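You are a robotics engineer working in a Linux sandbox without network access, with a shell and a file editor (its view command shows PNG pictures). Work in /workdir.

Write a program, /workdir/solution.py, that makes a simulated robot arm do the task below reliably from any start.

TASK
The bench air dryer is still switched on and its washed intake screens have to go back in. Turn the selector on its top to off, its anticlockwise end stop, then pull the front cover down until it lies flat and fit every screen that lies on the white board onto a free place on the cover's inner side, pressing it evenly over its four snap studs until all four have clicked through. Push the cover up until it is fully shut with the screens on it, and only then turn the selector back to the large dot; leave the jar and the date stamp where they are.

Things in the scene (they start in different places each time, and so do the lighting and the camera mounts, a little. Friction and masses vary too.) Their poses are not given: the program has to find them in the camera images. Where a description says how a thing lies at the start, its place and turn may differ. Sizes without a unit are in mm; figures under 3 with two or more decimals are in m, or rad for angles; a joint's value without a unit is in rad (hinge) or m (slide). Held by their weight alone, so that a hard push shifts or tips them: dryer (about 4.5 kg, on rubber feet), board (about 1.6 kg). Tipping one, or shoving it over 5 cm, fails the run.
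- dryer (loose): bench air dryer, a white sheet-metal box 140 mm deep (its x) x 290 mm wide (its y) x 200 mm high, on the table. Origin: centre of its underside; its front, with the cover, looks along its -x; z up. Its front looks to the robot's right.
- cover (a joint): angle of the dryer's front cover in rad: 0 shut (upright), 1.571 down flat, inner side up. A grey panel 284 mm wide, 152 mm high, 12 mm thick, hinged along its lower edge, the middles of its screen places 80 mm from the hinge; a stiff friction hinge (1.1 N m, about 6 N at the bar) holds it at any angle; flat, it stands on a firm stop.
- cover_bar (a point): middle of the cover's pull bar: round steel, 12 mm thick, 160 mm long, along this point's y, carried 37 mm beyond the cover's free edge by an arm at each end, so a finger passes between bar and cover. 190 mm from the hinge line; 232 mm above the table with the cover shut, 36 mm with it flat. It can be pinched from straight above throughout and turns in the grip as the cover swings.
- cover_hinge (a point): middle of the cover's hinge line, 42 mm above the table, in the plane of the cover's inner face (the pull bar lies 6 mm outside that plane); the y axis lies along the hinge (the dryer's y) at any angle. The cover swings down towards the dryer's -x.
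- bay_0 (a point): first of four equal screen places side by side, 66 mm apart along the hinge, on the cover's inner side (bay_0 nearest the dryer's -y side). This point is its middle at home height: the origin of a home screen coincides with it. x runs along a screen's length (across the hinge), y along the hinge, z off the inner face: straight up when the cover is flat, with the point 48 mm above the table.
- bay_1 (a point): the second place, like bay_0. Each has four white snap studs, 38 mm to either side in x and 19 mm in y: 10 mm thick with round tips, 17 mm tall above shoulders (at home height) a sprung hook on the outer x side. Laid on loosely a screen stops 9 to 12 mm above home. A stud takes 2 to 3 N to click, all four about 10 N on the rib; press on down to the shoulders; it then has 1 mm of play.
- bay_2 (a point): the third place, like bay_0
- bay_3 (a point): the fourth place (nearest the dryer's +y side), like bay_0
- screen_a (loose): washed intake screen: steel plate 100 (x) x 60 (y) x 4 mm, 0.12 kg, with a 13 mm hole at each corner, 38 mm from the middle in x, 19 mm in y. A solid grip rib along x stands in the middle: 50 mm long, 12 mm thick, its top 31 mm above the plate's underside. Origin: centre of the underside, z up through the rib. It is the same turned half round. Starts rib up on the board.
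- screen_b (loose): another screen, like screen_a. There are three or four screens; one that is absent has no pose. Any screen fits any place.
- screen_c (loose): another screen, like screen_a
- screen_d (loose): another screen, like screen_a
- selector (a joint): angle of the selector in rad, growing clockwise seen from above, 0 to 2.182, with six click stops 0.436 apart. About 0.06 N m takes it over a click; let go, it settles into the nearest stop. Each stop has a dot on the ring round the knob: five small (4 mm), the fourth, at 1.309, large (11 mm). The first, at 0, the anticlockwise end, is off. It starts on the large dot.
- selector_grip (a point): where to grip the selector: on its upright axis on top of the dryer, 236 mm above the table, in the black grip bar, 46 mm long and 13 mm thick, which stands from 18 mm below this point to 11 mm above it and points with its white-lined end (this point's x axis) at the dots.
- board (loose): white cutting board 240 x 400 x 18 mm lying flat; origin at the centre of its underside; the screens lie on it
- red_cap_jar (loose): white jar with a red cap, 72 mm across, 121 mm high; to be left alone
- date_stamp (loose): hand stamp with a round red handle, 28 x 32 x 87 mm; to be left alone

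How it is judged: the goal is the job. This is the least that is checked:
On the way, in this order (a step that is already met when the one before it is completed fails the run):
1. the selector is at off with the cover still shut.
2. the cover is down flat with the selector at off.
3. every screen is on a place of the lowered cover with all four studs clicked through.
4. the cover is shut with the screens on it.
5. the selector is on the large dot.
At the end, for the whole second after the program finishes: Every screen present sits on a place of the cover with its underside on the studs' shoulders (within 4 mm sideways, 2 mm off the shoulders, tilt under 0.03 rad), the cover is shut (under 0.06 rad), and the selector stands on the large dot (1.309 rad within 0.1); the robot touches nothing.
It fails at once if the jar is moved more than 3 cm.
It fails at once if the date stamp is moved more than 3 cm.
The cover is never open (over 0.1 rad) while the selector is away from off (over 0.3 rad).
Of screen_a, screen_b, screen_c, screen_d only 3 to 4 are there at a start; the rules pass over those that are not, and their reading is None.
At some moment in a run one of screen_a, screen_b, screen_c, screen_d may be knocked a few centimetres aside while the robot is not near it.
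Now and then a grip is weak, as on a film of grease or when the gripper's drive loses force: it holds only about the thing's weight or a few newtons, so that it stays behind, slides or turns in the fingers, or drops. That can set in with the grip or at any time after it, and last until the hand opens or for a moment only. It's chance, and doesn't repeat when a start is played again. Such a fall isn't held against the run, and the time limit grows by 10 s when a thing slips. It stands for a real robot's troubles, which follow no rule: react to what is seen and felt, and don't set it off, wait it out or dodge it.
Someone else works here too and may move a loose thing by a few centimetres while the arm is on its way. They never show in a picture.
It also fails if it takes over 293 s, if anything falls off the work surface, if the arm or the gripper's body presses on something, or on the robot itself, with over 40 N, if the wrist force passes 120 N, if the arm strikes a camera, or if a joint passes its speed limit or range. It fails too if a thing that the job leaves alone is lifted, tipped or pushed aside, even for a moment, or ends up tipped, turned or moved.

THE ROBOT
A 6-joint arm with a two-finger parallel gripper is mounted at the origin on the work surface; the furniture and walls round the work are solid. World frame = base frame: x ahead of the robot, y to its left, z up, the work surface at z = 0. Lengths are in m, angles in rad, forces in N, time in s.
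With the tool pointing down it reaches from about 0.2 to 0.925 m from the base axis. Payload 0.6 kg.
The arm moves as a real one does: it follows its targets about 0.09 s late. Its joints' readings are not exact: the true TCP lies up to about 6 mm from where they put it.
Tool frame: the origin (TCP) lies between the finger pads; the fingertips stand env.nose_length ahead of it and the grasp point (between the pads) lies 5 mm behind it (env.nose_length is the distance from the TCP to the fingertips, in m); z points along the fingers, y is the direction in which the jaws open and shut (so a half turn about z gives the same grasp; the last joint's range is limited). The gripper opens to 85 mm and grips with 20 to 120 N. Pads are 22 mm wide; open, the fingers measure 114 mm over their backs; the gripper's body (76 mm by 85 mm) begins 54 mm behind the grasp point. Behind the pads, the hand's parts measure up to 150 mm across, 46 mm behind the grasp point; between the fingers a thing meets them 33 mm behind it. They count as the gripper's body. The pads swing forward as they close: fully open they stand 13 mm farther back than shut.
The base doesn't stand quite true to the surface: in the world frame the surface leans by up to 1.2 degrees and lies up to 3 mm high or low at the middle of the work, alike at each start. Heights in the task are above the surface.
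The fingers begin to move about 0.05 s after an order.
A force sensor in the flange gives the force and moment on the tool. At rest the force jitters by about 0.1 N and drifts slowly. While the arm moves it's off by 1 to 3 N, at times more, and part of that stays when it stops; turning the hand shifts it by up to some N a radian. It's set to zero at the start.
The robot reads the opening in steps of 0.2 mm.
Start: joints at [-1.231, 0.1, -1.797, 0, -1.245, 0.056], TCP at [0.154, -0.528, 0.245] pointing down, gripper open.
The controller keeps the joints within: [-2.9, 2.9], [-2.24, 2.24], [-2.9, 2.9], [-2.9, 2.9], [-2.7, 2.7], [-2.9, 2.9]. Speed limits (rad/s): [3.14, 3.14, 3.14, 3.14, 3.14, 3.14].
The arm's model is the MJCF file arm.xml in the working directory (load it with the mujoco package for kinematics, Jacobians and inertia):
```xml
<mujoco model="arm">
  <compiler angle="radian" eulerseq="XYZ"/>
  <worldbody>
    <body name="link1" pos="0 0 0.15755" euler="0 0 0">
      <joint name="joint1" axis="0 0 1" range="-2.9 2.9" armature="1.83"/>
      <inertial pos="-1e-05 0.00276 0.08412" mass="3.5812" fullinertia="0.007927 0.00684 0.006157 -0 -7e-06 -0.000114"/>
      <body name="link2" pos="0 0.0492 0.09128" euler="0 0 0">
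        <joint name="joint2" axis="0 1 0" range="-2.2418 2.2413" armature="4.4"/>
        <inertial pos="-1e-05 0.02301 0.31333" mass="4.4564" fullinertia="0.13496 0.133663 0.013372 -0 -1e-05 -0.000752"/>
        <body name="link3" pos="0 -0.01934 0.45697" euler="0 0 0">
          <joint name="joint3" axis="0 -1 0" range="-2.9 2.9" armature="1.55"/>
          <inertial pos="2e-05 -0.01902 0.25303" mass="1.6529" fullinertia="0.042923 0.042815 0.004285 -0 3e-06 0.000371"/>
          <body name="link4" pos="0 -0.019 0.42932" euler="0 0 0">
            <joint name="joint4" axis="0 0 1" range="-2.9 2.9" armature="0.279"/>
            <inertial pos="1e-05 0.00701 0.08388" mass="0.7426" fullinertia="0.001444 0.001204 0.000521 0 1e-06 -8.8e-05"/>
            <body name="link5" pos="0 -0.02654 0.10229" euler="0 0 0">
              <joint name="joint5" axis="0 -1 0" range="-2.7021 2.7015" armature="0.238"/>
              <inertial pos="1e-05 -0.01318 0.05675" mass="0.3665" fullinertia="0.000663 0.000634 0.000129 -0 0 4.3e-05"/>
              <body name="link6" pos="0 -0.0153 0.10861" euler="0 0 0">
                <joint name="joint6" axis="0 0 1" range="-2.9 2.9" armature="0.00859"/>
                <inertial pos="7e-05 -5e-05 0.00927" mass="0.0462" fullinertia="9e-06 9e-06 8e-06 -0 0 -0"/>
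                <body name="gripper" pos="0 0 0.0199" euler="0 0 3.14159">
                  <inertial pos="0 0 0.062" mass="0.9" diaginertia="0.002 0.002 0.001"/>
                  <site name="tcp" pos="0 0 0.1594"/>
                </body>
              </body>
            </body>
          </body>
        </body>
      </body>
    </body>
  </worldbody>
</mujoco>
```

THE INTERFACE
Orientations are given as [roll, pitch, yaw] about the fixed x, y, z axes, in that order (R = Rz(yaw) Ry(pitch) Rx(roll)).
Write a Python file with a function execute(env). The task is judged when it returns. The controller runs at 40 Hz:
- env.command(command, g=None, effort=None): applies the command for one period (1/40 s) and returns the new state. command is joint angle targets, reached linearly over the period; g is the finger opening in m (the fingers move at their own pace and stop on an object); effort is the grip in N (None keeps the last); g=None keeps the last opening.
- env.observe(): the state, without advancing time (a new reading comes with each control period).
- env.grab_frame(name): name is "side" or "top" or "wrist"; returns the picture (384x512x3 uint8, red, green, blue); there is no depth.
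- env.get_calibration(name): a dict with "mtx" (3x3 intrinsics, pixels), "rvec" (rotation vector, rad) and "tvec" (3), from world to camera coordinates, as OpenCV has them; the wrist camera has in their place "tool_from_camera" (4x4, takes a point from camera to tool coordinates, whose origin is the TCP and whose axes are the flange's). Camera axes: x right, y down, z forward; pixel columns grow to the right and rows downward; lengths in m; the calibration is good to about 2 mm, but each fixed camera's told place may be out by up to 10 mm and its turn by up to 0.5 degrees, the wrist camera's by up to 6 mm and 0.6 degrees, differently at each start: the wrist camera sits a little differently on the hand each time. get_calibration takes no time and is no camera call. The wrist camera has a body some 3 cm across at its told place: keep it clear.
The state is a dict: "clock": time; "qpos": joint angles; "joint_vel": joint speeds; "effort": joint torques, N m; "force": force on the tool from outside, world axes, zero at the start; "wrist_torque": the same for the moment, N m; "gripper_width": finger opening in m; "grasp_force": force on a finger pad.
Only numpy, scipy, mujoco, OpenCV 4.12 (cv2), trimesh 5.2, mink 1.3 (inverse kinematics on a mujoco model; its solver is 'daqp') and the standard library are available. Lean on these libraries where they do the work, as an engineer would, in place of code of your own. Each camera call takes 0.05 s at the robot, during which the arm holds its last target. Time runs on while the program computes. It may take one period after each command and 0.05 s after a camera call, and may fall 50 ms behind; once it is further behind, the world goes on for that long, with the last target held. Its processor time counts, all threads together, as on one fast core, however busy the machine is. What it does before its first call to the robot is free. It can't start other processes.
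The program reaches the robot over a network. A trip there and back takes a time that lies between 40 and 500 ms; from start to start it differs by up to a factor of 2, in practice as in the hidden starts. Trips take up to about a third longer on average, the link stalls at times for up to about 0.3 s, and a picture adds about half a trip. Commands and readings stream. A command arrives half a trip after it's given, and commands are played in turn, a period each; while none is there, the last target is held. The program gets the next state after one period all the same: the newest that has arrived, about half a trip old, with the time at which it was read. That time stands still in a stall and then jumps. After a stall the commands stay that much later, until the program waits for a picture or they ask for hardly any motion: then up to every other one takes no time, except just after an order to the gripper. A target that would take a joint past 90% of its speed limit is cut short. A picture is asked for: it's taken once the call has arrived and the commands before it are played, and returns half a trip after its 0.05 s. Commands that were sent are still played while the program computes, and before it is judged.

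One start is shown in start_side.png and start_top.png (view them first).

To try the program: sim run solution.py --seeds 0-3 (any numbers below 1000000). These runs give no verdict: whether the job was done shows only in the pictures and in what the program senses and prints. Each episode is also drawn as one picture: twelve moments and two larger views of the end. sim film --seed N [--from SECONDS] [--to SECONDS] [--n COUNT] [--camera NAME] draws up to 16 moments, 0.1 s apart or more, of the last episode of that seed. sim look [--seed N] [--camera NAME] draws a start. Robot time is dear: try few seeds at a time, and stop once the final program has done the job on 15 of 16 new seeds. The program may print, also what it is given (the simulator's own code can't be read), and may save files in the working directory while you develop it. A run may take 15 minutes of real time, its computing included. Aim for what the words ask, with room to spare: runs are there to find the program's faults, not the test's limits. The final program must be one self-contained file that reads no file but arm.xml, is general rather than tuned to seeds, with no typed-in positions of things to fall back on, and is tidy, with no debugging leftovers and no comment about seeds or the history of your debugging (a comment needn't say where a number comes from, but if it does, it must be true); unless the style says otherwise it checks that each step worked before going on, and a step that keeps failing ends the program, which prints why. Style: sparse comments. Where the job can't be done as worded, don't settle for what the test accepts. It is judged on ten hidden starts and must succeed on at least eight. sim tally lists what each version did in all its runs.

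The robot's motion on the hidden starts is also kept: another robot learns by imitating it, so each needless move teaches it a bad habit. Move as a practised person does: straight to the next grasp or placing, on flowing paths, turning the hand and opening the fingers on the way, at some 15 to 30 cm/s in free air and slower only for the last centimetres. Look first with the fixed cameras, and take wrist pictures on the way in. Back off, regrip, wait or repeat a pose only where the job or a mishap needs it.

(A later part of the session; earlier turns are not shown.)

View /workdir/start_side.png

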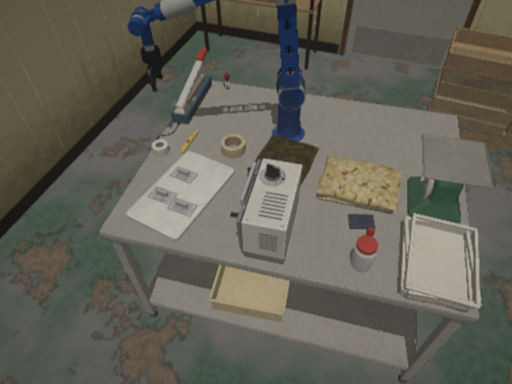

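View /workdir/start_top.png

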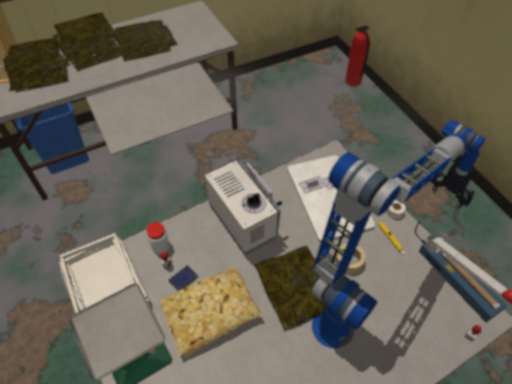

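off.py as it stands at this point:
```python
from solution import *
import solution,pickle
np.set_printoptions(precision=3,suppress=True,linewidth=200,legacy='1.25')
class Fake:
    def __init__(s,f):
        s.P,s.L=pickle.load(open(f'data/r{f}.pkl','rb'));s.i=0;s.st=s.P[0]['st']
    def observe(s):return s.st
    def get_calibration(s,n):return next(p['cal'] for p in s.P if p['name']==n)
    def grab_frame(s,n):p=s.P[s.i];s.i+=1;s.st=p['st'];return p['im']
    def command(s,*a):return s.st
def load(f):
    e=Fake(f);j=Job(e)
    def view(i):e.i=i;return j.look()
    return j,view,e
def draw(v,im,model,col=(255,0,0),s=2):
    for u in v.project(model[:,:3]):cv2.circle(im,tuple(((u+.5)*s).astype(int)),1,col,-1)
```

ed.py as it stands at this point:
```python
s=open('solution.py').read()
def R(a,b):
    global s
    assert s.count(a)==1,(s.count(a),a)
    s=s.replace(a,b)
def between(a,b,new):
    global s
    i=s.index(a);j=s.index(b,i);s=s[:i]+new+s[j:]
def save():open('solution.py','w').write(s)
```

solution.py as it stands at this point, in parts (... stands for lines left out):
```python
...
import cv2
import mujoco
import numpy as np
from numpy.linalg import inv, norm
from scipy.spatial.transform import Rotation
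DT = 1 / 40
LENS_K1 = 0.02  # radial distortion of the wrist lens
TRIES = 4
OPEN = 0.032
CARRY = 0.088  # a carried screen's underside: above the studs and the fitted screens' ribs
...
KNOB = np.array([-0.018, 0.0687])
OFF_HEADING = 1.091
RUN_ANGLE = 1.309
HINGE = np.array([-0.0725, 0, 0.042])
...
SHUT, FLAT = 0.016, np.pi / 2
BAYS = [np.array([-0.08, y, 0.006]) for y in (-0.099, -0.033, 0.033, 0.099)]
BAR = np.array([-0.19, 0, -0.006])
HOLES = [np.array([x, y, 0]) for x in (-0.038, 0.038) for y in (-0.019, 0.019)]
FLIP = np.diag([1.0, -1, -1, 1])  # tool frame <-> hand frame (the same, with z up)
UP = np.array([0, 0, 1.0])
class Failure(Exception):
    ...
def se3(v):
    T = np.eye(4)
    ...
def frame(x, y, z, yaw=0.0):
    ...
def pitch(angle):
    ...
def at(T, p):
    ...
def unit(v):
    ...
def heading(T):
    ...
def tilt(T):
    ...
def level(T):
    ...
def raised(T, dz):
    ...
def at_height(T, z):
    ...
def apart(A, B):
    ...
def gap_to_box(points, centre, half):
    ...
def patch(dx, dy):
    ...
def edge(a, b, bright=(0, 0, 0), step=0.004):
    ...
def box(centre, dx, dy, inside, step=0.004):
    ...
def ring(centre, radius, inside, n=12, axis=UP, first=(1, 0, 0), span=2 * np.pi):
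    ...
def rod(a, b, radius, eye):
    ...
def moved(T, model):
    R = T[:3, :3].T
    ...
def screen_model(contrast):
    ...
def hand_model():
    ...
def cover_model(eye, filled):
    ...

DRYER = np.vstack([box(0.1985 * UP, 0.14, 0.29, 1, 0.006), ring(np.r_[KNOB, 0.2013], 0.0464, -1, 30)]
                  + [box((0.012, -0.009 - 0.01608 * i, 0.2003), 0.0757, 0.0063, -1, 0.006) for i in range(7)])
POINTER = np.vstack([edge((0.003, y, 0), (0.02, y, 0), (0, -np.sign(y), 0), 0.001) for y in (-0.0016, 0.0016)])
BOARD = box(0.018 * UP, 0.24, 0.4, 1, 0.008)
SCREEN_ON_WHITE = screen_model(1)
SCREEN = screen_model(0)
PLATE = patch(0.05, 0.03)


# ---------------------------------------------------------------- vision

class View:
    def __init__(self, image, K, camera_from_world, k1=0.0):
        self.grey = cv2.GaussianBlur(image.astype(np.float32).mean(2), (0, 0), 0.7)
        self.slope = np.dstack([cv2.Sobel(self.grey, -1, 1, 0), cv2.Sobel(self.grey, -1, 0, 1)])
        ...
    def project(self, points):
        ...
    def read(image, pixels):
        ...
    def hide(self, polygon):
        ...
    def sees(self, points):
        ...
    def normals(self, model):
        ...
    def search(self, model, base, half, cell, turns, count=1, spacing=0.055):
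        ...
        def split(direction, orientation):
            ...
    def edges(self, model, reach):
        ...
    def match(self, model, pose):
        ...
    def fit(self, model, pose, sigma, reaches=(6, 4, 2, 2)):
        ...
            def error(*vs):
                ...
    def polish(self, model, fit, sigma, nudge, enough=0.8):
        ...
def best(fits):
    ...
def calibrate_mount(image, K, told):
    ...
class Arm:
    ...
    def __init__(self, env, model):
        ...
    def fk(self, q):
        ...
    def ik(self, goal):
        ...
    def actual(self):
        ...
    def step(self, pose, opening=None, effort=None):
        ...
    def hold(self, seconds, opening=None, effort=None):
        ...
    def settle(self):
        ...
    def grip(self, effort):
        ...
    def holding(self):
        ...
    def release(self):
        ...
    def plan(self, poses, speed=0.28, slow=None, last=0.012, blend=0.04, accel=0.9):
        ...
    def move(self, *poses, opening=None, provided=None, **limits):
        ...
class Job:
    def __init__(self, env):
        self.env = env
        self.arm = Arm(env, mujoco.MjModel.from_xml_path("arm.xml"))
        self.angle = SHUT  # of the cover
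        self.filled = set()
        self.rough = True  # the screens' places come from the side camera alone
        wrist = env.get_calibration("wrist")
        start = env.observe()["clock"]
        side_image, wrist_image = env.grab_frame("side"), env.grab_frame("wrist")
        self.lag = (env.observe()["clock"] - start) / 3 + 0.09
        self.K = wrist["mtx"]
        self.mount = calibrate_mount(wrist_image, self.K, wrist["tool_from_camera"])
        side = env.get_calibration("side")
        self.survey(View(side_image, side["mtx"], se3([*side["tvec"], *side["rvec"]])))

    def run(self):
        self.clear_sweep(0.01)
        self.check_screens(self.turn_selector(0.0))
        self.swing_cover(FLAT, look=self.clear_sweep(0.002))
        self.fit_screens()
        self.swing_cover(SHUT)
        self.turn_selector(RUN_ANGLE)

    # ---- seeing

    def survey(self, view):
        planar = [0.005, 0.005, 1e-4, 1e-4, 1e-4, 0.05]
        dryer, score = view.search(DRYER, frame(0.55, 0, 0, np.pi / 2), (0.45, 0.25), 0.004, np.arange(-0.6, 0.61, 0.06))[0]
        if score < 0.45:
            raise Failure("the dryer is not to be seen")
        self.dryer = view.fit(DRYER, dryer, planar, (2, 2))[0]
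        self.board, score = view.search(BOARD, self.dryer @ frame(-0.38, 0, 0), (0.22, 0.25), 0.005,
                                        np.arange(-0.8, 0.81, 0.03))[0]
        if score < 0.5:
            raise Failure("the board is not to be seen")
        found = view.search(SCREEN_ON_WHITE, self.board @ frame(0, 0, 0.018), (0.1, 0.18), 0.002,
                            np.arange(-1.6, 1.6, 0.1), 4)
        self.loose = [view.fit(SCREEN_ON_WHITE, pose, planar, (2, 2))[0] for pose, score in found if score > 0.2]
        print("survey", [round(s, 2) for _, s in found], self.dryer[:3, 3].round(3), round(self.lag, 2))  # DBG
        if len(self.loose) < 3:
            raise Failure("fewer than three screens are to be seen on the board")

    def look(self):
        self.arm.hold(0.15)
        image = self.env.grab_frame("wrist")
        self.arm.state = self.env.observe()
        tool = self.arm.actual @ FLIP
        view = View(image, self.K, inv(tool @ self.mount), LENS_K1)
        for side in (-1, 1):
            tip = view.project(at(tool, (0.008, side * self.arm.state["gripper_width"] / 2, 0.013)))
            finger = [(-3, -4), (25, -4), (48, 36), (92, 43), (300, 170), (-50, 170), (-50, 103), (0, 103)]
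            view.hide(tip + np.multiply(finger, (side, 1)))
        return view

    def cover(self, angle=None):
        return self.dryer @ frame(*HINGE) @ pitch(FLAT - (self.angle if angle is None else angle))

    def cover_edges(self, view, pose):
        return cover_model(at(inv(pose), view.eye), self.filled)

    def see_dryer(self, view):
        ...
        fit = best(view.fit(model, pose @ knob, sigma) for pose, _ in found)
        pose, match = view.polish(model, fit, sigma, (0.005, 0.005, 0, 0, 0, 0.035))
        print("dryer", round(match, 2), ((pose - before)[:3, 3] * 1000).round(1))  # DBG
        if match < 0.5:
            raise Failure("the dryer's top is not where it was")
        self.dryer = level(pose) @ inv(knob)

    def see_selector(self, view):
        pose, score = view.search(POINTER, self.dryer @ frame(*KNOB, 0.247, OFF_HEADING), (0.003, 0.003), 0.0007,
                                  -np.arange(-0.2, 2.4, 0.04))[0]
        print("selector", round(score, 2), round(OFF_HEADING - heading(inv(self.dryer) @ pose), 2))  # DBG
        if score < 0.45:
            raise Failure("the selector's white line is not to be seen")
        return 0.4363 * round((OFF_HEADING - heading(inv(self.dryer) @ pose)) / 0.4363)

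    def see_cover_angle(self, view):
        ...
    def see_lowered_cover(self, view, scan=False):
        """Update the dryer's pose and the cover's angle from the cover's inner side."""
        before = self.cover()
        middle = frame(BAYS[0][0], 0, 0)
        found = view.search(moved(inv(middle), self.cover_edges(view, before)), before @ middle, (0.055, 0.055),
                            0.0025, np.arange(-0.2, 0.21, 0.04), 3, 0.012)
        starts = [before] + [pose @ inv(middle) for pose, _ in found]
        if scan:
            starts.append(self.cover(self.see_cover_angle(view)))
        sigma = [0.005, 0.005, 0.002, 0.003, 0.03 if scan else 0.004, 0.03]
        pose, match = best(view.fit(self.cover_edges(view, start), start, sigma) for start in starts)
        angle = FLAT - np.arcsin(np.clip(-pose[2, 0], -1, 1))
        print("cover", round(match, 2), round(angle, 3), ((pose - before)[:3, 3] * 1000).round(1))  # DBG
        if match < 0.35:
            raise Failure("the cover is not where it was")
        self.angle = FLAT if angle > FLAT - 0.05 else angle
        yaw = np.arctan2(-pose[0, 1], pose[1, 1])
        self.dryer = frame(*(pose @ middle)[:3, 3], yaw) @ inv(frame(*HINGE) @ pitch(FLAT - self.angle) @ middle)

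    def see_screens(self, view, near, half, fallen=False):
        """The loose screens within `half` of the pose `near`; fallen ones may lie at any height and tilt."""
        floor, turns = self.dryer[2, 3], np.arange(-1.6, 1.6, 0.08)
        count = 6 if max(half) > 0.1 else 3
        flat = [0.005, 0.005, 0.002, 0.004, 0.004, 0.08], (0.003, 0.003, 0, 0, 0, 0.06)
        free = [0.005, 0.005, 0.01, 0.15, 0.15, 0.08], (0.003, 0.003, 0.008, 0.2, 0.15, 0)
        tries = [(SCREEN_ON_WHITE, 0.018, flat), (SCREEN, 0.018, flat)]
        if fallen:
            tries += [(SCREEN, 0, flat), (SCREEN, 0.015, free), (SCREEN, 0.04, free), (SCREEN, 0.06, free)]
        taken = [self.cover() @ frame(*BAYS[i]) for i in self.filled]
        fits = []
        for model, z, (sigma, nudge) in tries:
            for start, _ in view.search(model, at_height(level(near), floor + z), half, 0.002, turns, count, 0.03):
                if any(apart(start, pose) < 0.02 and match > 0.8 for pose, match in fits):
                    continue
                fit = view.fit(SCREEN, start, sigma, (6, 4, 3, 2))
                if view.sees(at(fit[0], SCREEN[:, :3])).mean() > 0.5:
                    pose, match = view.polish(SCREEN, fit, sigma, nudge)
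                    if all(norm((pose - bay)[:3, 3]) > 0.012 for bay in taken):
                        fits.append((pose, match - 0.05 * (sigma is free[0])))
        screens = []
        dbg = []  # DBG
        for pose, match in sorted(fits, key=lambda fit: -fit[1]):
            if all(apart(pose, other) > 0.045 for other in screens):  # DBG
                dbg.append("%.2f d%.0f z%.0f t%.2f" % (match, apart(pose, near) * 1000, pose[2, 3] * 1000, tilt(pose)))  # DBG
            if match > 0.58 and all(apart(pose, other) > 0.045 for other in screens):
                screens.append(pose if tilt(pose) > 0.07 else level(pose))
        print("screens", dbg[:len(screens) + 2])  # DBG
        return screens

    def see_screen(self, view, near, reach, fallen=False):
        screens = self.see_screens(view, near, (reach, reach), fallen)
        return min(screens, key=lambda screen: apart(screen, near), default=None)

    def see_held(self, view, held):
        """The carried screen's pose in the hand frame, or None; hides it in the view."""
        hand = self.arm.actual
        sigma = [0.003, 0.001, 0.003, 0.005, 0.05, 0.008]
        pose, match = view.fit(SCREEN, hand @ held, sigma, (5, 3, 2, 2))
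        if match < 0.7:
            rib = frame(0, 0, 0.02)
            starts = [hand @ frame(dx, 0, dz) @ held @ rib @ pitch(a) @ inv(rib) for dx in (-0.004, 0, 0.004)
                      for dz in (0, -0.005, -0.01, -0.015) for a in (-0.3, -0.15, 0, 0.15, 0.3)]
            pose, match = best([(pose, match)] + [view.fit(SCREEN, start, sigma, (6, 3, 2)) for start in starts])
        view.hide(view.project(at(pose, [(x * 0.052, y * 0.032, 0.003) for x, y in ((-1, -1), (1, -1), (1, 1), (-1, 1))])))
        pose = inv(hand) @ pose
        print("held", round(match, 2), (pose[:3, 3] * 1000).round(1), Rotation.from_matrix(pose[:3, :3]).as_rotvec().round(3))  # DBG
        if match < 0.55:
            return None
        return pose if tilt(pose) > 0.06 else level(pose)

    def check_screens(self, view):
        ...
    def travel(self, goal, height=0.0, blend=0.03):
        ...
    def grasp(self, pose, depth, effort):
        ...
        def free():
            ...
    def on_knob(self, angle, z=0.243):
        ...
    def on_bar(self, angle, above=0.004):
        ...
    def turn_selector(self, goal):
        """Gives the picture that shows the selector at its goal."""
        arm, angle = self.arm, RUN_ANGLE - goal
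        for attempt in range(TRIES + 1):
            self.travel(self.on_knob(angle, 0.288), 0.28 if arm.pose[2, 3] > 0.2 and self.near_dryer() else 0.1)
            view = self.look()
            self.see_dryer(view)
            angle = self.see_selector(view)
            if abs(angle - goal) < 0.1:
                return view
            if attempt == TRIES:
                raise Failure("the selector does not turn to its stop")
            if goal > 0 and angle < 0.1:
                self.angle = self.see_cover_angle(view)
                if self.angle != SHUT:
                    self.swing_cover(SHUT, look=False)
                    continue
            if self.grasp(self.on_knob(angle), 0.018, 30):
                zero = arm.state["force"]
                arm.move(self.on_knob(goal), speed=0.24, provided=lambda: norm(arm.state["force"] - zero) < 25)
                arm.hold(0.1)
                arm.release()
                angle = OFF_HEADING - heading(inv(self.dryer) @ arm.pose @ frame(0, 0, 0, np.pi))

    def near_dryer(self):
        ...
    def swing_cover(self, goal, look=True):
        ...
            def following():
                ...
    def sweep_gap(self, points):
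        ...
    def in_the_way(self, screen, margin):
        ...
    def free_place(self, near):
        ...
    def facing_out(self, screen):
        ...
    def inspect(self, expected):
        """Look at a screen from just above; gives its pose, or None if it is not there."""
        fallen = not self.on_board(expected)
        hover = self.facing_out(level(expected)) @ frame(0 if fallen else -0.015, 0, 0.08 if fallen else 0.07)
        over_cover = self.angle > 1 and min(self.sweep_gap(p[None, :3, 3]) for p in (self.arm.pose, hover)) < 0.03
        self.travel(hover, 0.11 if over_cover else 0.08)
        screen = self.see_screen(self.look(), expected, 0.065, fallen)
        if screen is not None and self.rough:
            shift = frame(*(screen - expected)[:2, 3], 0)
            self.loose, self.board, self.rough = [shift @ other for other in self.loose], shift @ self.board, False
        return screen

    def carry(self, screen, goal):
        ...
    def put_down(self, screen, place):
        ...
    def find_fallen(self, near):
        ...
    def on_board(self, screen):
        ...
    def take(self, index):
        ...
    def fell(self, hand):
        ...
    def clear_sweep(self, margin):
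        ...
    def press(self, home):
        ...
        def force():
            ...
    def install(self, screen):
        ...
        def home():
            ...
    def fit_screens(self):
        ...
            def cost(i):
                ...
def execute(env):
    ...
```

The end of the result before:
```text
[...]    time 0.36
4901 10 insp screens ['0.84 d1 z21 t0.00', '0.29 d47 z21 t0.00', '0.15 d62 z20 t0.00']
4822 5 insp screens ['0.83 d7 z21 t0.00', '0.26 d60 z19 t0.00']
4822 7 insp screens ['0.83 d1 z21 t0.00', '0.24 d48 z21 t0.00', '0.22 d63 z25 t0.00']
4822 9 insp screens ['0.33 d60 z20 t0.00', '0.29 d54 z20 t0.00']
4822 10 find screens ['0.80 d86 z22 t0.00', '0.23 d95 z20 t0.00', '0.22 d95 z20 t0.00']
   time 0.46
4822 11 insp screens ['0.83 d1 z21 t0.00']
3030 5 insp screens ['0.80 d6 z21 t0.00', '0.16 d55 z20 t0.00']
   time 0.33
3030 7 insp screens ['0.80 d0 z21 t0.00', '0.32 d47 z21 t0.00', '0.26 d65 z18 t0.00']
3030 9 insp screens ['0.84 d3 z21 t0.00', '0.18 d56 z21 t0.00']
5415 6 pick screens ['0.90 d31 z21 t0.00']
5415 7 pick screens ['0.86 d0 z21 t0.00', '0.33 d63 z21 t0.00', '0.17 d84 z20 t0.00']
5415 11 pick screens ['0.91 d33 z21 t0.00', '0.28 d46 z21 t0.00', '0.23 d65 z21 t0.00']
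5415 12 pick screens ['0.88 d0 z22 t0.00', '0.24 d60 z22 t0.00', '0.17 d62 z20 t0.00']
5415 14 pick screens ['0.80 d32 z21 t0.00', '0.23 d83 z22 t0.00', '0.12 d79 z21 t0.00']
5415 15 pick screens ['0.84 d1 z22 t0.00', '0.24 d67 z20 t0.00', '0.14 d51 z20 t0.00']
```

```bash
cd /workdir; cat > t4.py <<'E'
from off import *
import time,io,contextlib
for f,I in(('5124',(6,7,8)),('0503',(13,15,19)),('6957',(8,10,12)),('4901',(7,9,11)),('5415',(8,9,13,16)),('3030',(6,8,10))):
    with contextlib.redirect_stdout(io.StringIO()):j,view,e=load(f)
    j.angle=FLAT;prev=None
    for i in I:
        v=view(i);H=j.arm.actual
        y=at(inv(j.dryer),H[:3,3])[1];b=int(np.argmin([abs(y-B[1]) for B in BAYS]))
        if f=='5124':b=3
        if prev is not None and prev!=b:j.filled.add(prev)
        prev=b
        j.dryer=frame(*H[:2,3],.001,heading(H)+np.pi)@inv(frame(*(HINGE+BAYS[b])[:2],0))
        j.see_held(v,frame(0,0,-.021));j.see_lowered_cover(v);C=j.cover();o=[]
        for dy in(-.066,-.038,-.028,0,.028,.038,.066):
            S=C@frame(0,dy,0);m=j.cover_edges(v,S);T,s=v.fit(m,S,[.005,.005,.002,.003,.004,.03]);o.append('%.2f/%.2f'%(s,v.match(np.vstack([m[:72],m[72+69:72+69+28+70]]),T)))
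        print('   ',f,i,b,j.filled,o)
E
OMP_NUM_THREADS=1 OPENBLAS_NUM_THREADS=1 python t4.py
```

```text
held 0.93 [ -0.5   0.  -21.5] [ 0.    -0.007  0.003]
cover 0.77 1.57 [-0.3 -0.6 -0.1]
    5124 6 3 set() ['0.80/0.35', '0.35/0.44', '0.34/0.36', '0.76/0.56', '0.38/0.52', '0.29/0.34', '0.47/0.21']
held 0.91 [ -0.6   0.  -21.6] [-0.    -0.005  0.002]
cover 0.76 1.571 [45.9  0.5 -0.5]
    5124 7 3 set() ['0.75/0.16', '0.33/0.24', '0.32/0.33', '0.79/0.49', '0.37/0.45', '0.38/0.42', '0.73/0.60']
held 0.9 [ -0.6   0.  -21.5] [-0.    -0.006  0.003]
cover 0.69 1.573 [-1.   0.3  0.5]
    5124 8 3 set() ['0.77/0.19', '0.33/0.24', '0.33/0.31', '0.69/0.30', '0.34/0.33', '0.35/0.41', '0.78/0.61']
held 0.94 [ -0.1   0.2 -20.1] [ 0.    -0.014  0.004]
cover 0.91 1.566 [-0.3  0.4  0.5]
    0503 13 3 set() ['0.86/0.55', '0.46/0.62', '0.44/0.70', '0.90/0.98', '0.41/0.53', '0.35/0.45', '0.52/0.35']
held 0.94 [ -1.   -0.1 -22.4] [ 0.    -0.011  0.004]
cover 0.82 1.568 [ 0.4 -0.8  0.9]
    0503 15 1 {3} ['0.39/0.42', '0.30/0.39', '0.28/0.34', '0.81/0.91', '0.37/0.51', '0.36/0.43', '0.51/0.50']
held 0.77 [  1.2  -0.  -18. ] [ 0.    -0.014  0.001]
cover 0.79 1.568 [-1.   0.9  0.2]
    0503 19 2 {1, 3} ['0.24/0.45', '0.27/0.42', '0.35/0.45', '0.78/0.87', '0.33/0.39', '0.32/0.34', '0.30/0.33']
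held 0.76 [ -0.5   0.2 -21.1] [ 0.    -0.009  0.003]
cover 0.89 1.566 [ 0.9 -1.1  0.6]
    6957 8 1 set() ['0.51/0.28', '0.34/0.32', '0.35/0.37', '0.89/0.95', '0.42/0.50', '0.39/0.43', '0.74/0.48']
held 0.78 [  0.2   0.3 -22.4] [-0.    -0.075 -0.   ]
cover 0.8 1.571 [-0.5 -0.1  0.9]
    6957 10 3 {1} ['0.60/0.54', '0.42/0.66', '0.44/0.66', '0.79/0.89', '0.38/0.47', '0.35/0.43', '0.30/0.32']
held 0.61 [ -0.4   0.2 -21.6] [-0.    -0.001  0.001]
cover 0.85 1.567 [ 0.4 -0.5  0.2]
    6957 12 2 {1, 3} ['0.37/0.48', '0.37/0.44', '0.38/0.47', '0.85/0.95', '0.32/0.38', '0.33/0.35', '0.27/0.31']
held 0.94 [ -0.6   0.1 -21.3] [-0.    -0.009  0.   ]
cover 0.81 1.57 [ 0.  -1.   0.9]
    4901 7 2 set() ['0.72/0.48', '0.39/0.48', '0.39/0.50', '0.81/0.88', '0.31/0.38', '0.29/0.33', '0.47/0.33']
held 0.82 [ -0.3   0.1 -21.2] [ 0.   -0.01  0.  ]
cover 0.75 1.575 [-0.1 -0.3  0.7]
    4901 9 3 {2} ['0.30/0.54', '0.33/0.65', '0.39/0.68', '0.75/0.99', '0.34/0.54', '0.30/0.44', '0.33/0.31']
held 0.8 [ -0.4   0.1 -21.5] [ 0.    -0.007 -0.   ]
cover 0.84 1.567 [ 1.3  0.3 -0.3]
    4901 11 1 {2, 3} ['0.46/0.48', '0.31/0.39', '0.30/0.36', '0.84/0.99', '0.39/0.50', '0.29/0.43', '0.43/0.49']
held 0.77 [ -0.6  -0.  -21.2] [-0.    -0.005  0.   ]
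cover 0.85 1.571 [ 1.  -0.6 -0.1]
    5415 8 3 set() ['0.84/0.46', '0.45/0.53', '0.43/0.53', '0.86/0.77', '0.35/0.33', '0.34/0.36', '0.51/0.21']
held 0.8 [ -0.6  -0.1 -21.1] [ 0.    -0.005  0.001]
cover 0.86 1.574 [16.8 -8.5 -0.4]
    5415 9 3 set() ['0.83/0.24', '0.40/0.45', '0.42/0.55', '0.86/0.78', '0.38/0.42', '0.36/0.40', '0.57/0.33']
held 0.72 [ -0.2  -0.  -21. ] [ 0.    -0.003 -0.   ]
cover 0.8 1.569 [ 1.  -0.7  0.2]
    5415 13 2 {3} ['0.73/0.38', '0.39/0.33', '0.36/0.33', '0.79/0.73', '0.31/0.24', '0.35/0.29', '0.42/0.18']
held 0.75 [ -0.5  -0.  -21.1] [-0.    -0.002 -0.002]
cover 0.76 1.566 [ 1.6 -0.1 -0.2]
    5415 16 1 {2, 3} ['0.45/0.33', '0.32/0.25', '0.30/0.20', '0.76/0.71', '0.39/0.31', '0.35/0.24', '0.39/0.28']
held 0.86 [ -0.1   0.1 -21.2] [-0.    -0.001  0.005]
cover 0.87 1.574 [ 1.1  0.6 -0. ]
    3030 6 3 set() ['0.85/0.43', '0.44/0.49', '0.44/0.48', '0.87/0.70', '0.41/0.37', '0.35/0.28', '0.52/0.22']
held 0.83 [ -0.1   0.1 -21.2] [ 0.    -0.002  0.003]
cover 0.81 1.575 [ 0.  -0.7  0.4]
    3030 8 2 {3} ['0.75/0.33', '0.41/0.35', '0.40/0.34', '0.81/0.75', '0.36/0.26', '0.31/0.18', '0.41/0.21']
held 0.83 [  0.1   0.  -20.8] [-0.    -0.005  0.003]
cover 0.75 1.574 [ 1.2 -0.2 -0.2]
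    3030 10 1 {2, 3} ['0.45/0.32', '0.35/0.30', '0.31/0.25', '0.75/0.73', '0.44/0.35', '0.35/0.22', '0.37/0.28']
```

```bash
cd /workdir; python - <<'E'
from ed import *
between("        before = self.cover()\n        middle","        angle = FLAT - np.arcsin",'''        before = self.cover()
        middle = frame(BAYS[0][0], 0, 0)
        sigma = [0.005, 0.005, 0.002, 0.003, 0.03 if scan else 0.004, 0.03]

        def fit(start):
            model = self.cover_edges(view, start)
            pose, match = view.fit(model, start, sigma)
            explained = match * view.sees(at(pose, model[:, :3])).sum()
            return pose, explained * (1 - apart(pose @ middle, before @ middle)), match

        found = view.search(moved(inv(middle), self.cover_edges(view, before)), before @ middle, (0.05, 0.05),
                            0.0025, np.arange(-0.16, 0.17, 0.04), 3, 0.012)
        starts = [before] + [pose @ inv(middle) for pose, _ in found]
        if scan:
            starts.append(self.cover(self.see_cover_angle(view)))
        first = best(map(fit, starts))
        # The bays repeat, so a fit that is one bay off looks nearly as good.
        pose, _, match = best([first] + [fit(first[0] @ frame(0, dy, 0)) for dy in (-0.066, 0.066)])
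''')
R("""        self.dryer = frame(*(pose @ middle)[:3, 3], yaw) @ inv(frame(*HINGE) @ pitch(FLAT - self.angle) @ middle)
""","""        self.dryer = frame(*(pose @ middle)[:3, 3], yaw) @ inv(frame(*HINGE) @ pitch(FLAT - self.angle) @ middle)
        for i in sorted(self.filled):  # DBG
            home = pose @ frame(*BAYS[i])  # DBG
            T, m = view.fit(SCREEN, home, [0.002, 0.002, 0.003, 0.02, 0.02, 0.02], (3, 2, 2))  # DBG
            print("   bay %d vis %.2f m %.2f" % (i, view.sees(at(home, SCREEN[:, :3])).mean(), m), ((T - home)[:3, 3] * 1000).round(1))  # DBG
""")
R("""            pose, match = best([(pose, match)] + [view.fit(SCREEN, start, sigma, (6, 3, 2)) for start in starts])
""","""            slipped = best(view.fit(SCREEN, start, sigma, (6, 3, 2)) for start in starts)
            if slipped[1] > match + 0.2:
                pose, match = slipped
""")
R("        if match < 0.7:\n            rib","        if match < 0.6:\n            rib")
R("        if match < 0.55:\n            return None","        if match < 0.4:\n            return None")
R("match > 0.58 and","match > 0.55 and")
R("""    def see_screens(self, view, near, half, fallen=False):""","""    def see_screens(self, view, near, half, turn=1.6, fallen=False):""")
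R("np.arange(-1.6, 1.6, 0.08)\n        count","np.arange(-turn, turn + 0.01, 0.08)\n        count")
R("""        screens = self.see_screens(view, near, (reach, reach), fallen)
""","""        screens = [] if fallen else self.see_screens(view, near, (0.012, 0.012), 0.16)
        screens = screens or self.see_screens(view, near, (reach, reach), fallen=fallen)
""")
between("    def survey(self","    def look(self",'''    def survey(self, view):
        """Rough poses of the dryer and the board from a fixed camera."""
        dryer, score = view.search(DRYER, frame(0.55, 0, 0, np.pi / 2), (0.45, 0.25), 0.004,
                                   np.arange(-0.6, 0.61, 0.06))[0]
        if score < 0.4:
            raise Failure("the dryer is not to be seen")
        self.dryer = view.fit(DRYER, dryer, ON_BENCH, (2, 2))[0]
        self.board, score = view.search(BOARD, self.dryer @ frame(-0.4, 0, 0), (0.22, 0.25), 0.005,
                                        np.arange(-0.81, 0.82, 0.03))[0]
        print("survey", round(score, 2), self.dryer[:3, 3].round(3), round(self.lag, 2))  # DBG
        if score < 0.35:
            raise Failure("the board is not to be seen")

    def find_screens(self):
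        """Look at the board from above, on the way to the dryer."""
        for height in (0.3, 0.36):
            self.travel(self.board @ frame(0.04, 0, height, np.pi))
            view = self.look()
            board = view.search(BOARD, self.board, (0.05, 0.05), 0.003, np.arange(-0.08, 0.09, 0.02))[0][0]
            board, match = view.fit(BOARD, board, ON_BENCH)
            print("board", round(match, 2), ((board - self.board)[:2, 3] * 1000).round(1))  # DBG
            if match > 0.4:
                # Most of the fixed camera's error at the board is there at the dryer too.
                self.dryer = frame(*0.7 * (board - self.board)[:2, 3], 0) @ self.dryer
                self.board = level(board)
            self.loose = self.see_screens(view, self.board, (0.11, 0.17), 0.8)[:4]
            if len(self.loose) >= 3:
                return
        raise Failure("fewer than three screens are to be seen on the board")

''')
R("PLATE = patch(0.05, 0.03)\n","PLATE = patch(0.05, 0.03)\nON_BENCH = [0.005, 0.005, 0.002, 0.001, 0.001, 0.05]  # doubt in the pose of a thing that stands level\n")
R("        self.rough = True  # the screens' places come from the side camera alone\n","        self.loose = []\n")
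R("        self.clear_sweep(0.01)\n","        self.find_screens()\n        self.clear_sweep(0.008)\n")
between("        screen = self.see_screen(self.look(), expected, 0.065, fallen)","    def carry","        return self.see_screen(self.look(), expected, 0.065, fallen)\n\n")
R("""        if score < 0.45:
            raise Failure("the selector's white line is not to be seen")
""","""        if score < 0.65:
            return None
""")
R("""    def see_selector(self, view):
""","""    def see_selector(self, view):
        \"\"\"The stop at which the selector stands, or None if its white line does not show.\"\"\"
""")
R("""            angle = self.see_selector(view)
            if abs(angle - goal) < 0.1:
                return view
            if attempt == TRIES:
                raise Failure("the selector does not turn to its stop")
""","""            seen = self.see_selector(view)
            if seen is not None and abs(seen - goal) < 0.1:
                return view
            if attempt == TRIES:
                raise Failure("the selector is not seen to stand at its stop")
            if seen is None:
                continue
            angle = seen
""")
R("TRIES = 4","TRIES = 5")
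save()
E
OMP_NUM_THREADS=1 OPENBLAS_NUM_THREADS=1 python t4.py | grep -v "\['"
cat > p.sh <<'E'
cat solution.py dev.py $HOOK > t.py; for s in "$@"; do sim run t.py --seeds $s > o_$s 2>&1 & done; wait; for s in "$@"; do cat o_$s; done
E
```

```text
held 0.93 [ -0.5   0.  -21.5] [ 0.    -0.007  0.003]
cover 0.77 1.57 [-0.3 -0.6 -0.1]
held 0.91 [ -0.6   0.  -21.6] [-0.    -0.005  0.002]
cover 0.73 1.574 [-20.1 -10.    0.7]
held 0.9 [ -0.6   0.  -21.5] [-0.    -0.006  0.003]
cover 0.79 1.567 [-65.7  -9.6   0.4]
held 0.94 [ -0.1   0.2 -20.1] [ 0.    -0.014  0.004]
cover 0.91 1.566 [-0.3  0.4  0.5]
held 0.94 [ -1.   -0.1 -22.4] [ 0.    -0.011  0.004]
cover 0.82 1.568 [ 0.4 -0.8  0.9]
   bay 3 vis 0.97 m 0.77 [-0.9  0.2 -0.7]
held 0.77 [  1.2  -0.  -18. ] [ 0.    -0.014  0.001]
cover 0.79 1.568 [-1.   0.9  0.2]
   bay 1 vis 0.67 m 0.74 [ 0.8 -0.4 -0. ]
   bay 3 vis 0.67 m 0.76 [-0.4  0.3 -0.3]
held 0.76 [ -0.5   0.2 -21.1] [ 0.    -0.009  0.003]
cover 0.89 1.566 [ 0.9 -1.1  0.6]
held 0.68 [ -0.4   0.2 -20.9] [-0.    -0.012  0.002]
cover 0.8 1.571 [-0.5 -0.1  0.9]
   bay 1 vis 0.85 m 0.79 [ 1.4 -0.  -1.4]
held 0.59 [ -0.3   0.2 -21.3] [-0.    -0.006  0.001]
cover 0.85 1.567 [ 0.4 -0.5  0.2]
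   bay 1 vis 0.71 m 0.81 [ 1.1 -0.2  0.3]
   bay 3 vis 0.67 m 0.72 [ 0.3 -0.  -0.5]
held 0.94 [ -0.6   0.1 -21.3] [-0.    -0.009  0.   ]
cover 0.81 1.57 [ 0.  -1.   0.9]
held 0.82 [ -0.3   0.1 -21.2] [ 0.   -0.01  0.  ]
cover 0.75 1.575 [-0.1 -0.3  0.7]
   bay 2 vis 0.65 m 0.70 [1.2 0.1 0. ]
held 0.8 [ -0.4   0.1 -21.5] [ 0.    -0.007 -0.   ]
cover 0.84 1.567 [ 1.3  0.3 -0.3]
   bay 2 vis 0.69 m 0.66 [ 0.1 -0.2  0. ]
   bay 3 vis 1.00 m 0.81 [-0.4  0.2 -1. ]
held 0.77 [ -0.6  -0.  -21.2] [-0.    -0.005  0.   ]
cover 0.85 1.571 [ 1.  -0.6 -0.1]
held 0.8 [ -0.6  -0.1 -21.1] [ 0.    -0.005  0.001]
cover 0.86 1.574 [16.8 -8.5 -0.4]
held 0.72 [ -0.2  -0.  -21. ] [ 0.    -0.003 -0.   ]
cover 0.8 1.569 [ 1.  -0.7  0.2]
   bay 3 vis 0.67 m 0.73 [ 0.7  0.3 -0.6]
held 0.75 [ -0.5  -0.  -21.1] [-0.    -0.002 -0.002]
cover 0.76 1.566 [ 1.6 -0.1 -0.2]
   bay 2 vis 0.67 m 0.72 [0.2 0.1 0.9]
   bay 3 vis 0.97 m 0.79 [-0.1  0.4 -1. ]
held 0.86 [ -0.1   0.1 -21.2] [-0.    -0.001  0.005]
cover 0.87 1.574 [ 1.1  0.6 -0. ]
held 0.83 [ -0.1   0.1 -21.2] [ 0.    -0.002  0.003]
cover 0.81 1.575 [ 0.  -0.7  0.4]
   bay 3 vis 0.69 m 0.41 [-0.4 -0.  -0.4]
held 0.83 [  0.1   0.  -20.8] [-0.    -0.005  0.003]
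cover 0.75 1.574 [ 1.2 -0.2 -0.2]
   bay 2 vis 0.67 m 0.73 [-0.3  0.3 -0.1]
   bay 3 vis 1.00 m 0.59 [ 1.  -0.4  0.8]
```

```bash
cd /workdir; python - <<'E'
from ed import *
between("        for i in sorted(self.filled):  # DBG","\n    def see_screens","")
save()
E
sh p.sh 11 23 25 9
```

```text
seed 11: ran (66.23 s, 2.84 s of it while the program computed)
  peaks (forces smoothed over 0.04 s; joint_speed as a share of its limit): {'wrist_N': 19.11, 'joint_speed': 0.52}; upsets: ['screen_c knocked at 20.8 s']
  printed:
    id 0503
    survey 0.76 [0.543 0.103 0.001] 0.21
    board 0.94 [-20.4   1.6]
    screens ['0.83 d78 z22 t0.00', '0.80 d83 z20 t0.00', '0.79 d82 z20 t0.00', '0.67 d79 z21 t0.00', '0.29 d67 z19 t0.00']
    screens ['0.88 d6 z21 t0.00']
    dryer 0.92 [ 8.8  2.5 -2.4]
    selector 0.96 1.32
    dryer 0.91 [-0.1 -0.8  0.5]
    selector 0.96 0.0
    screens []
    screens ['0.57 d48 z17 t0.00', '0.33 d54 z17 t0.00', '0.26 d50 z17 t0.00']
    screens []
    screens []
    angle 1.516 0.77 [0.   0.   0.23]
    cover 0.92 1.527 [-0.4  0.9 -0.6]
    screens ['0.91 d2 z22 t0.00']
    held 0.96 [ -0.2  -0.1 -24.3] [ 0.    -0.02   0.004]
    cover 0.84 1.556 [ 0.3 -0.4  1.1]
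    press -1.5 -1.2 [-0.2 -0.1  8.1]
    press -2.9 -1.4 [-1.8  0.3 11.1]
    press -3.8 -1.5 [-2.3  1.1 14.4]
    press -4.5 -1.6 [-3.   1.  17.3]
    screens ['0.86 d1 z22 t0.00']
    held 0.91 [ -0.2  -0.1 -21.2] [ 0.    -0.015  0.004]
    cover 0.8 1.574 [ 0.6 -0.1 -2. ]
    press -1.5 1.1 [-3.   0.6 15.7]
    screens ['0.20 d15 z19 t0.00', '0.12 d1 z19 t0.00']
    screens ['0.92 d47 z20 t0.00', '0.26 d64 z21 t0.00', '0.14 d86 z23 t0.00']
    held 0.94 [  1.2  -0.  -20.1] [-0.    -0.01   0.003]
    cover 0.85 1.569 [-1.1  0.7 -1.3]
    press -1.5 0.7 [-3.9 -0.  19.7]
    screens ['0.17 d19 z20 t0.00', '0.17 d19 z20 t0.00']
    screens ['0.85 d54 z20 t0.00', '0.20 d49 z19 t0.00', '0.13 d20 z19 t0.00']
    held 0.82 [  0.7  -0.1 -19.3] [ 0.    -0.014  0.003]
    cover 0.7 1.572 [ 1.  -0.5  0.6]
    press -1.5 0.9 [-3.8 -0.2 18.3]
    angle 1.571 0.68 [0.   0.   0.68]
    cover 0.85 1.551 [-0.7  0.1 -3.5]
    dryer 0.93 [-0.4 -0.5 -0.7]
    selector 0.96 -0.0
    angle 0.024 0.33 [0.26 0.23 0.09]
    dryer 0.94 [0.1 1.3 0.6]
    selector 0.96 1.32
    done: the screens are in, the cover is shut, the selector is on the large dot
seed 11 drawn, picture: /workdir/pics/film_26_11.png
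1 run
seed 23: ran (55.67 s, 2.58 s of it while the program computed)
  peaks (forces smoothed over 0.04 s; joint_speed as a share of its limit): {'wrist_N': 45.85, 'joint_speed': 0.51}; upsets: ['dryer was moved 27 mm at 5.8 s', 'screen_d knocked at 29.5 s']
  printed:
    id 3485
    survey 0.82 [0.54  0.141 0.002] 0.19
    board 0.92 [1.3 1.7]
    screens ['0.77 d86 z21 t0.00', '0.73 d83 z19 t0.00', '0.58 d88 z21 t0.00', '0.30 d62 z20 t0.00', '0.23 d179 z20 t0.00']
    dryer 0.87 [ 5.7  3.  -2.7]
    selector 0.96 1.32
    the fingers missed their grip
    dryer 0.75 [21.5 17.5 -1. ]
    selector 0.48 1.32
    dryer 0.85 [-0.4 -0.8  1.5]
    selector 0.96 1.32
    dryer 0.93 [-0.4 -0.7 -0.3]
    selector 0.96 0.04
    screens []
    screens []
    angle 1.532 0.66 [0.   0.   0.27]
    cover 0.91 1.556 [0.5 1.1 0.6]
    screens ['0.85 d2 z21 t0.00']
    held 0.95 [ -0.4  -0.  -21.1] [ 0.    -0.008 -0.001]
    cover 0.84 1.569 [-0.6 -0.6  0.4]
    press -1.1 0.3 [-3.3  1.7 13.7]
    press -1.8 0.2 [-3.8  0.7 14.8]
    press -2.5 0.1 [-4.7  0.5 18.1]
    screens ['0.81 d1 z21 t0.00']
    held 0.92 [ -0.1  -0.  -21.3] [ 0.    -0.011 -0.001]
    cover 0.76 1.57 [-1.8 -1.3  1.4]
    press -1.1 -1.1 [0.1 1.7 4. ]
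    press -3.0 -1.4 [-3.9  1.6 13.1]
    press -3.7 -1.7 [-4.6  1.3 15.8]
    screens ['0.82 d7 z21 t0.00']
    held 0.9 [  0.4  -0.1 -20.8] [-0.    -0.011 -0.   ]
    cover 0.65 1.57 [ 1.1  0.4 -1. ]
    press -1.1 0.1 [-1.1  1.6 11.9]
    press -2.0 0.1 [-2.5  1.7 13.5]
    press -2.7 -0.0 [-3.3  0.7 15.8]
    angle 1.571 0.48 [0.   0.   0.48]
    cover 0.76 1.566 [ 0.6  1.  -1.3]
    dryer 0.9 [-0.3  0.  -2.1]
    selector 0.96 -0.04
    angle 0.0 0.49 [0.49 0.31 0.12]
    dryer 0.86 [ 0.3 -0.1  0.4]
    selector 0.96 1.32
    done: the screens are in, the cover is shut, the selector is on the large dot
seed 23 drawn, picture: /workdir/pics/film_28_23.png
1 run
seed 25: ran (52.24 s, 2.06 s of it while the program computed)
  peaks (forces smoothed over 0.04 s; joint_speed as a share of its limit): {'wrist_N': 28.65, 'joint_speed': 0.44}
  printed:
    id 2480
    survey 0.79 [ 0.533  0.2   -0.   ] 0.22
    board 0.94 [  2.3 -16.6]
    screens ['0.87 d87 z22 t0.00', '0.85 d84 z20 t0.00', '0.82 d88 z19 t0.00', '0.81 d75 z21 t0.00', '0.21 d68 z19 t0.00']
    dryer 0.91 [ 4.8 -3.8 -0.9]
    selector 0.96 1.32
    dryer 0.96 [-0.9  0.1  0. ]
    selector 0.96 -0.04
    angle 1.532 0.66 [0.   0.   0.24]
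    cover 0.84 1.566 [0.5 1.4 1. ]
    screens ['0.91 d1 z22 t0.00']
    held 0.92 [ -0.7   0.1 -21.3] [-0.    -0.013  0.001]
    cover 0.79 1.571 [ 0.3 -0.9  0.1]
    press -1.4 1.2 [-4.3 -0.5 16.5]
    screens ['0.95 d2 z21 t0.00']
    held 0.94 [ -0.5   0.1 -21.3] [-0.    -0.014  0.001]
    cover 0.75 1.571 [-0.5 -0.7  1.1]
    press -1.4 -0.3 [-3.1  0.4 14. ]
    press -2.1 -0.4 [-3.3 -0.4 16.8]
    screens ['0.86 d1 z21 t0.00']
    held 0.88 [ -0.5   0.2 -21.7] [-0.    -0.012 -0.   ]
    cover 0.76 1.569 [-0.3  0.4 -0.7]
    press -1.4 0.4 [-3.7 -0.6 16.4]
    screens ['0.92 d1 z22 t0.00']
    held 0.86 [ -0.4   0.2 -20.9] [-0.    -0.018  0.002]
    cover 0.72 1.576 [ 1.2  0.9 -2.5]
    press -1.4 3.0 [-6.3 -1.3 21.6]
    held 0.65 [  7.5  -0.5 -22.1] [-0.001 -0.337  0.003]
    cover 0.63 1.563 [-3.7 -9.   6.4]
    held 0.92 [ 15.4   0.1 -20.9] [ 0.002 -0.602 -0.008]
    cover 0.19 1.572 [72.2  0.7 -5.2]
    stopped: the cover is not where it was
seed 25 drawn, picture: /workdir/pics/film_25_25.png
1 run
seed 9: ran (68.98 s, 2.69 s of it while the program computed)
  peaks (forces smoothed over 0.04 s; joint_speed as a share of its limit): {'wrist_N': 29.31, 'joint_speed': 0.49}; upsets: ['dryer was moved 22 mm at 22.2 s', 'screen_d knocked at 36.9 s']
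  printed:
    id 5124
    survey 0.76 [ 0.532  0.233 -0.002] 0.22
    board 0.93 [-10.5 -12.1]
    screens ['0.88 d87 z18 t0.00', '0.80 d82 z19 t0.00', '0.69 d83 z17 t0.00', '0.66 d82 z18 t0.00', '0.33 d63 z16 t0.00']
    dryer 0.93 [8.  2.7 0.3]
    selector 0.94 1.32
    dryer 0.95 [-0.5 -0.5 -0.1]
    selector 0.95 0.04
    angle 1.516 0.65 [0.   0.   0.22]
    cover 0.92 1.559 [-0.1  1.7  0.7]
    screens ['0.76 d0 z21 t0.00']
    held 0.91 [ -0.6   0.  -21.5] [ 0.    -0.007  0.001]
    cover 0.76 1.571 [-0.8 -0.6  0.9]
    press 9.5 14.6 [-6.2 -3.8 30.4]
    held 0.93 [ -0.6   0.  -21.6] [ 0.    -0.005  0.002]
    cover 0.74 1.573 [-19.5 -10.8   0.7]
    held 0.84 [ -0.7   0.1 -21.7] [-0.    -0.005  0.002]
    cover 0.76 1.571 [ 0.3  0.2 -0.6]
    press -1.4 0.1 [-3.3 -0.2 15.9]
    screens ['0.80 d3 z22 t0.00']
    held 0.89 [ -0.2   0.  -21.3] [-0.    -0.01   0.001]
    cover 0.74 1.569 [ 0.4 -0.6  0.1]
    press -1.4 0.3 [-3.5  1.3 15.4]
    screens ['0.78 d1 z22 t0.00']
    held 0.82 [ -0.9   0.  -21.7] [ 0.    -0.006  0.002]
    cover 0.71 1.568 [ 0.5  0.2 -0.2]
    press -1.4 0.4 [-2.3  0.3 14.4]
    press -2.1 0.4 [-2.4  0.  14.6]
    press -2.8 0.1 [-2.9 -0.5 16.8]
    screens ['0.77 d2 z22 t0.00']
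    held 0.9 [ -0.7   0.  -21.7] [-0.    -0.006  0.002]
    cover 0.66 1.572 [2.2 0.1 1.7]
    press -1.4 -0.7 [-3.2  1.4  8.5]
    press -2.7 -0.9 [-4.7  1.1 11.6]
    press -3.6 -1.2 [-5.7  0.2 13.9]
    press -4.3 -1.5 [-7.2 -0.1 15.5]
    angle 1.571 0.59 [0.   0.   0.59]
    cover 0.77 1.572 [-1.2  0.7 -2.1]
    dryer 0.93 [-1.9 -0.9 -2.5]
    selector 0.94 0.04
    angle 0.024 0.44 [0.21 0.2  0.02]
    dryer 0.94 [0.2 0.4 0.6]
    selector 0.94 1.32
    done: the screens are in, the cover is shut, the selector is on the large dot
seed 9 drawn, picture: /workdir/pics/film_27_9.png
1 run
```

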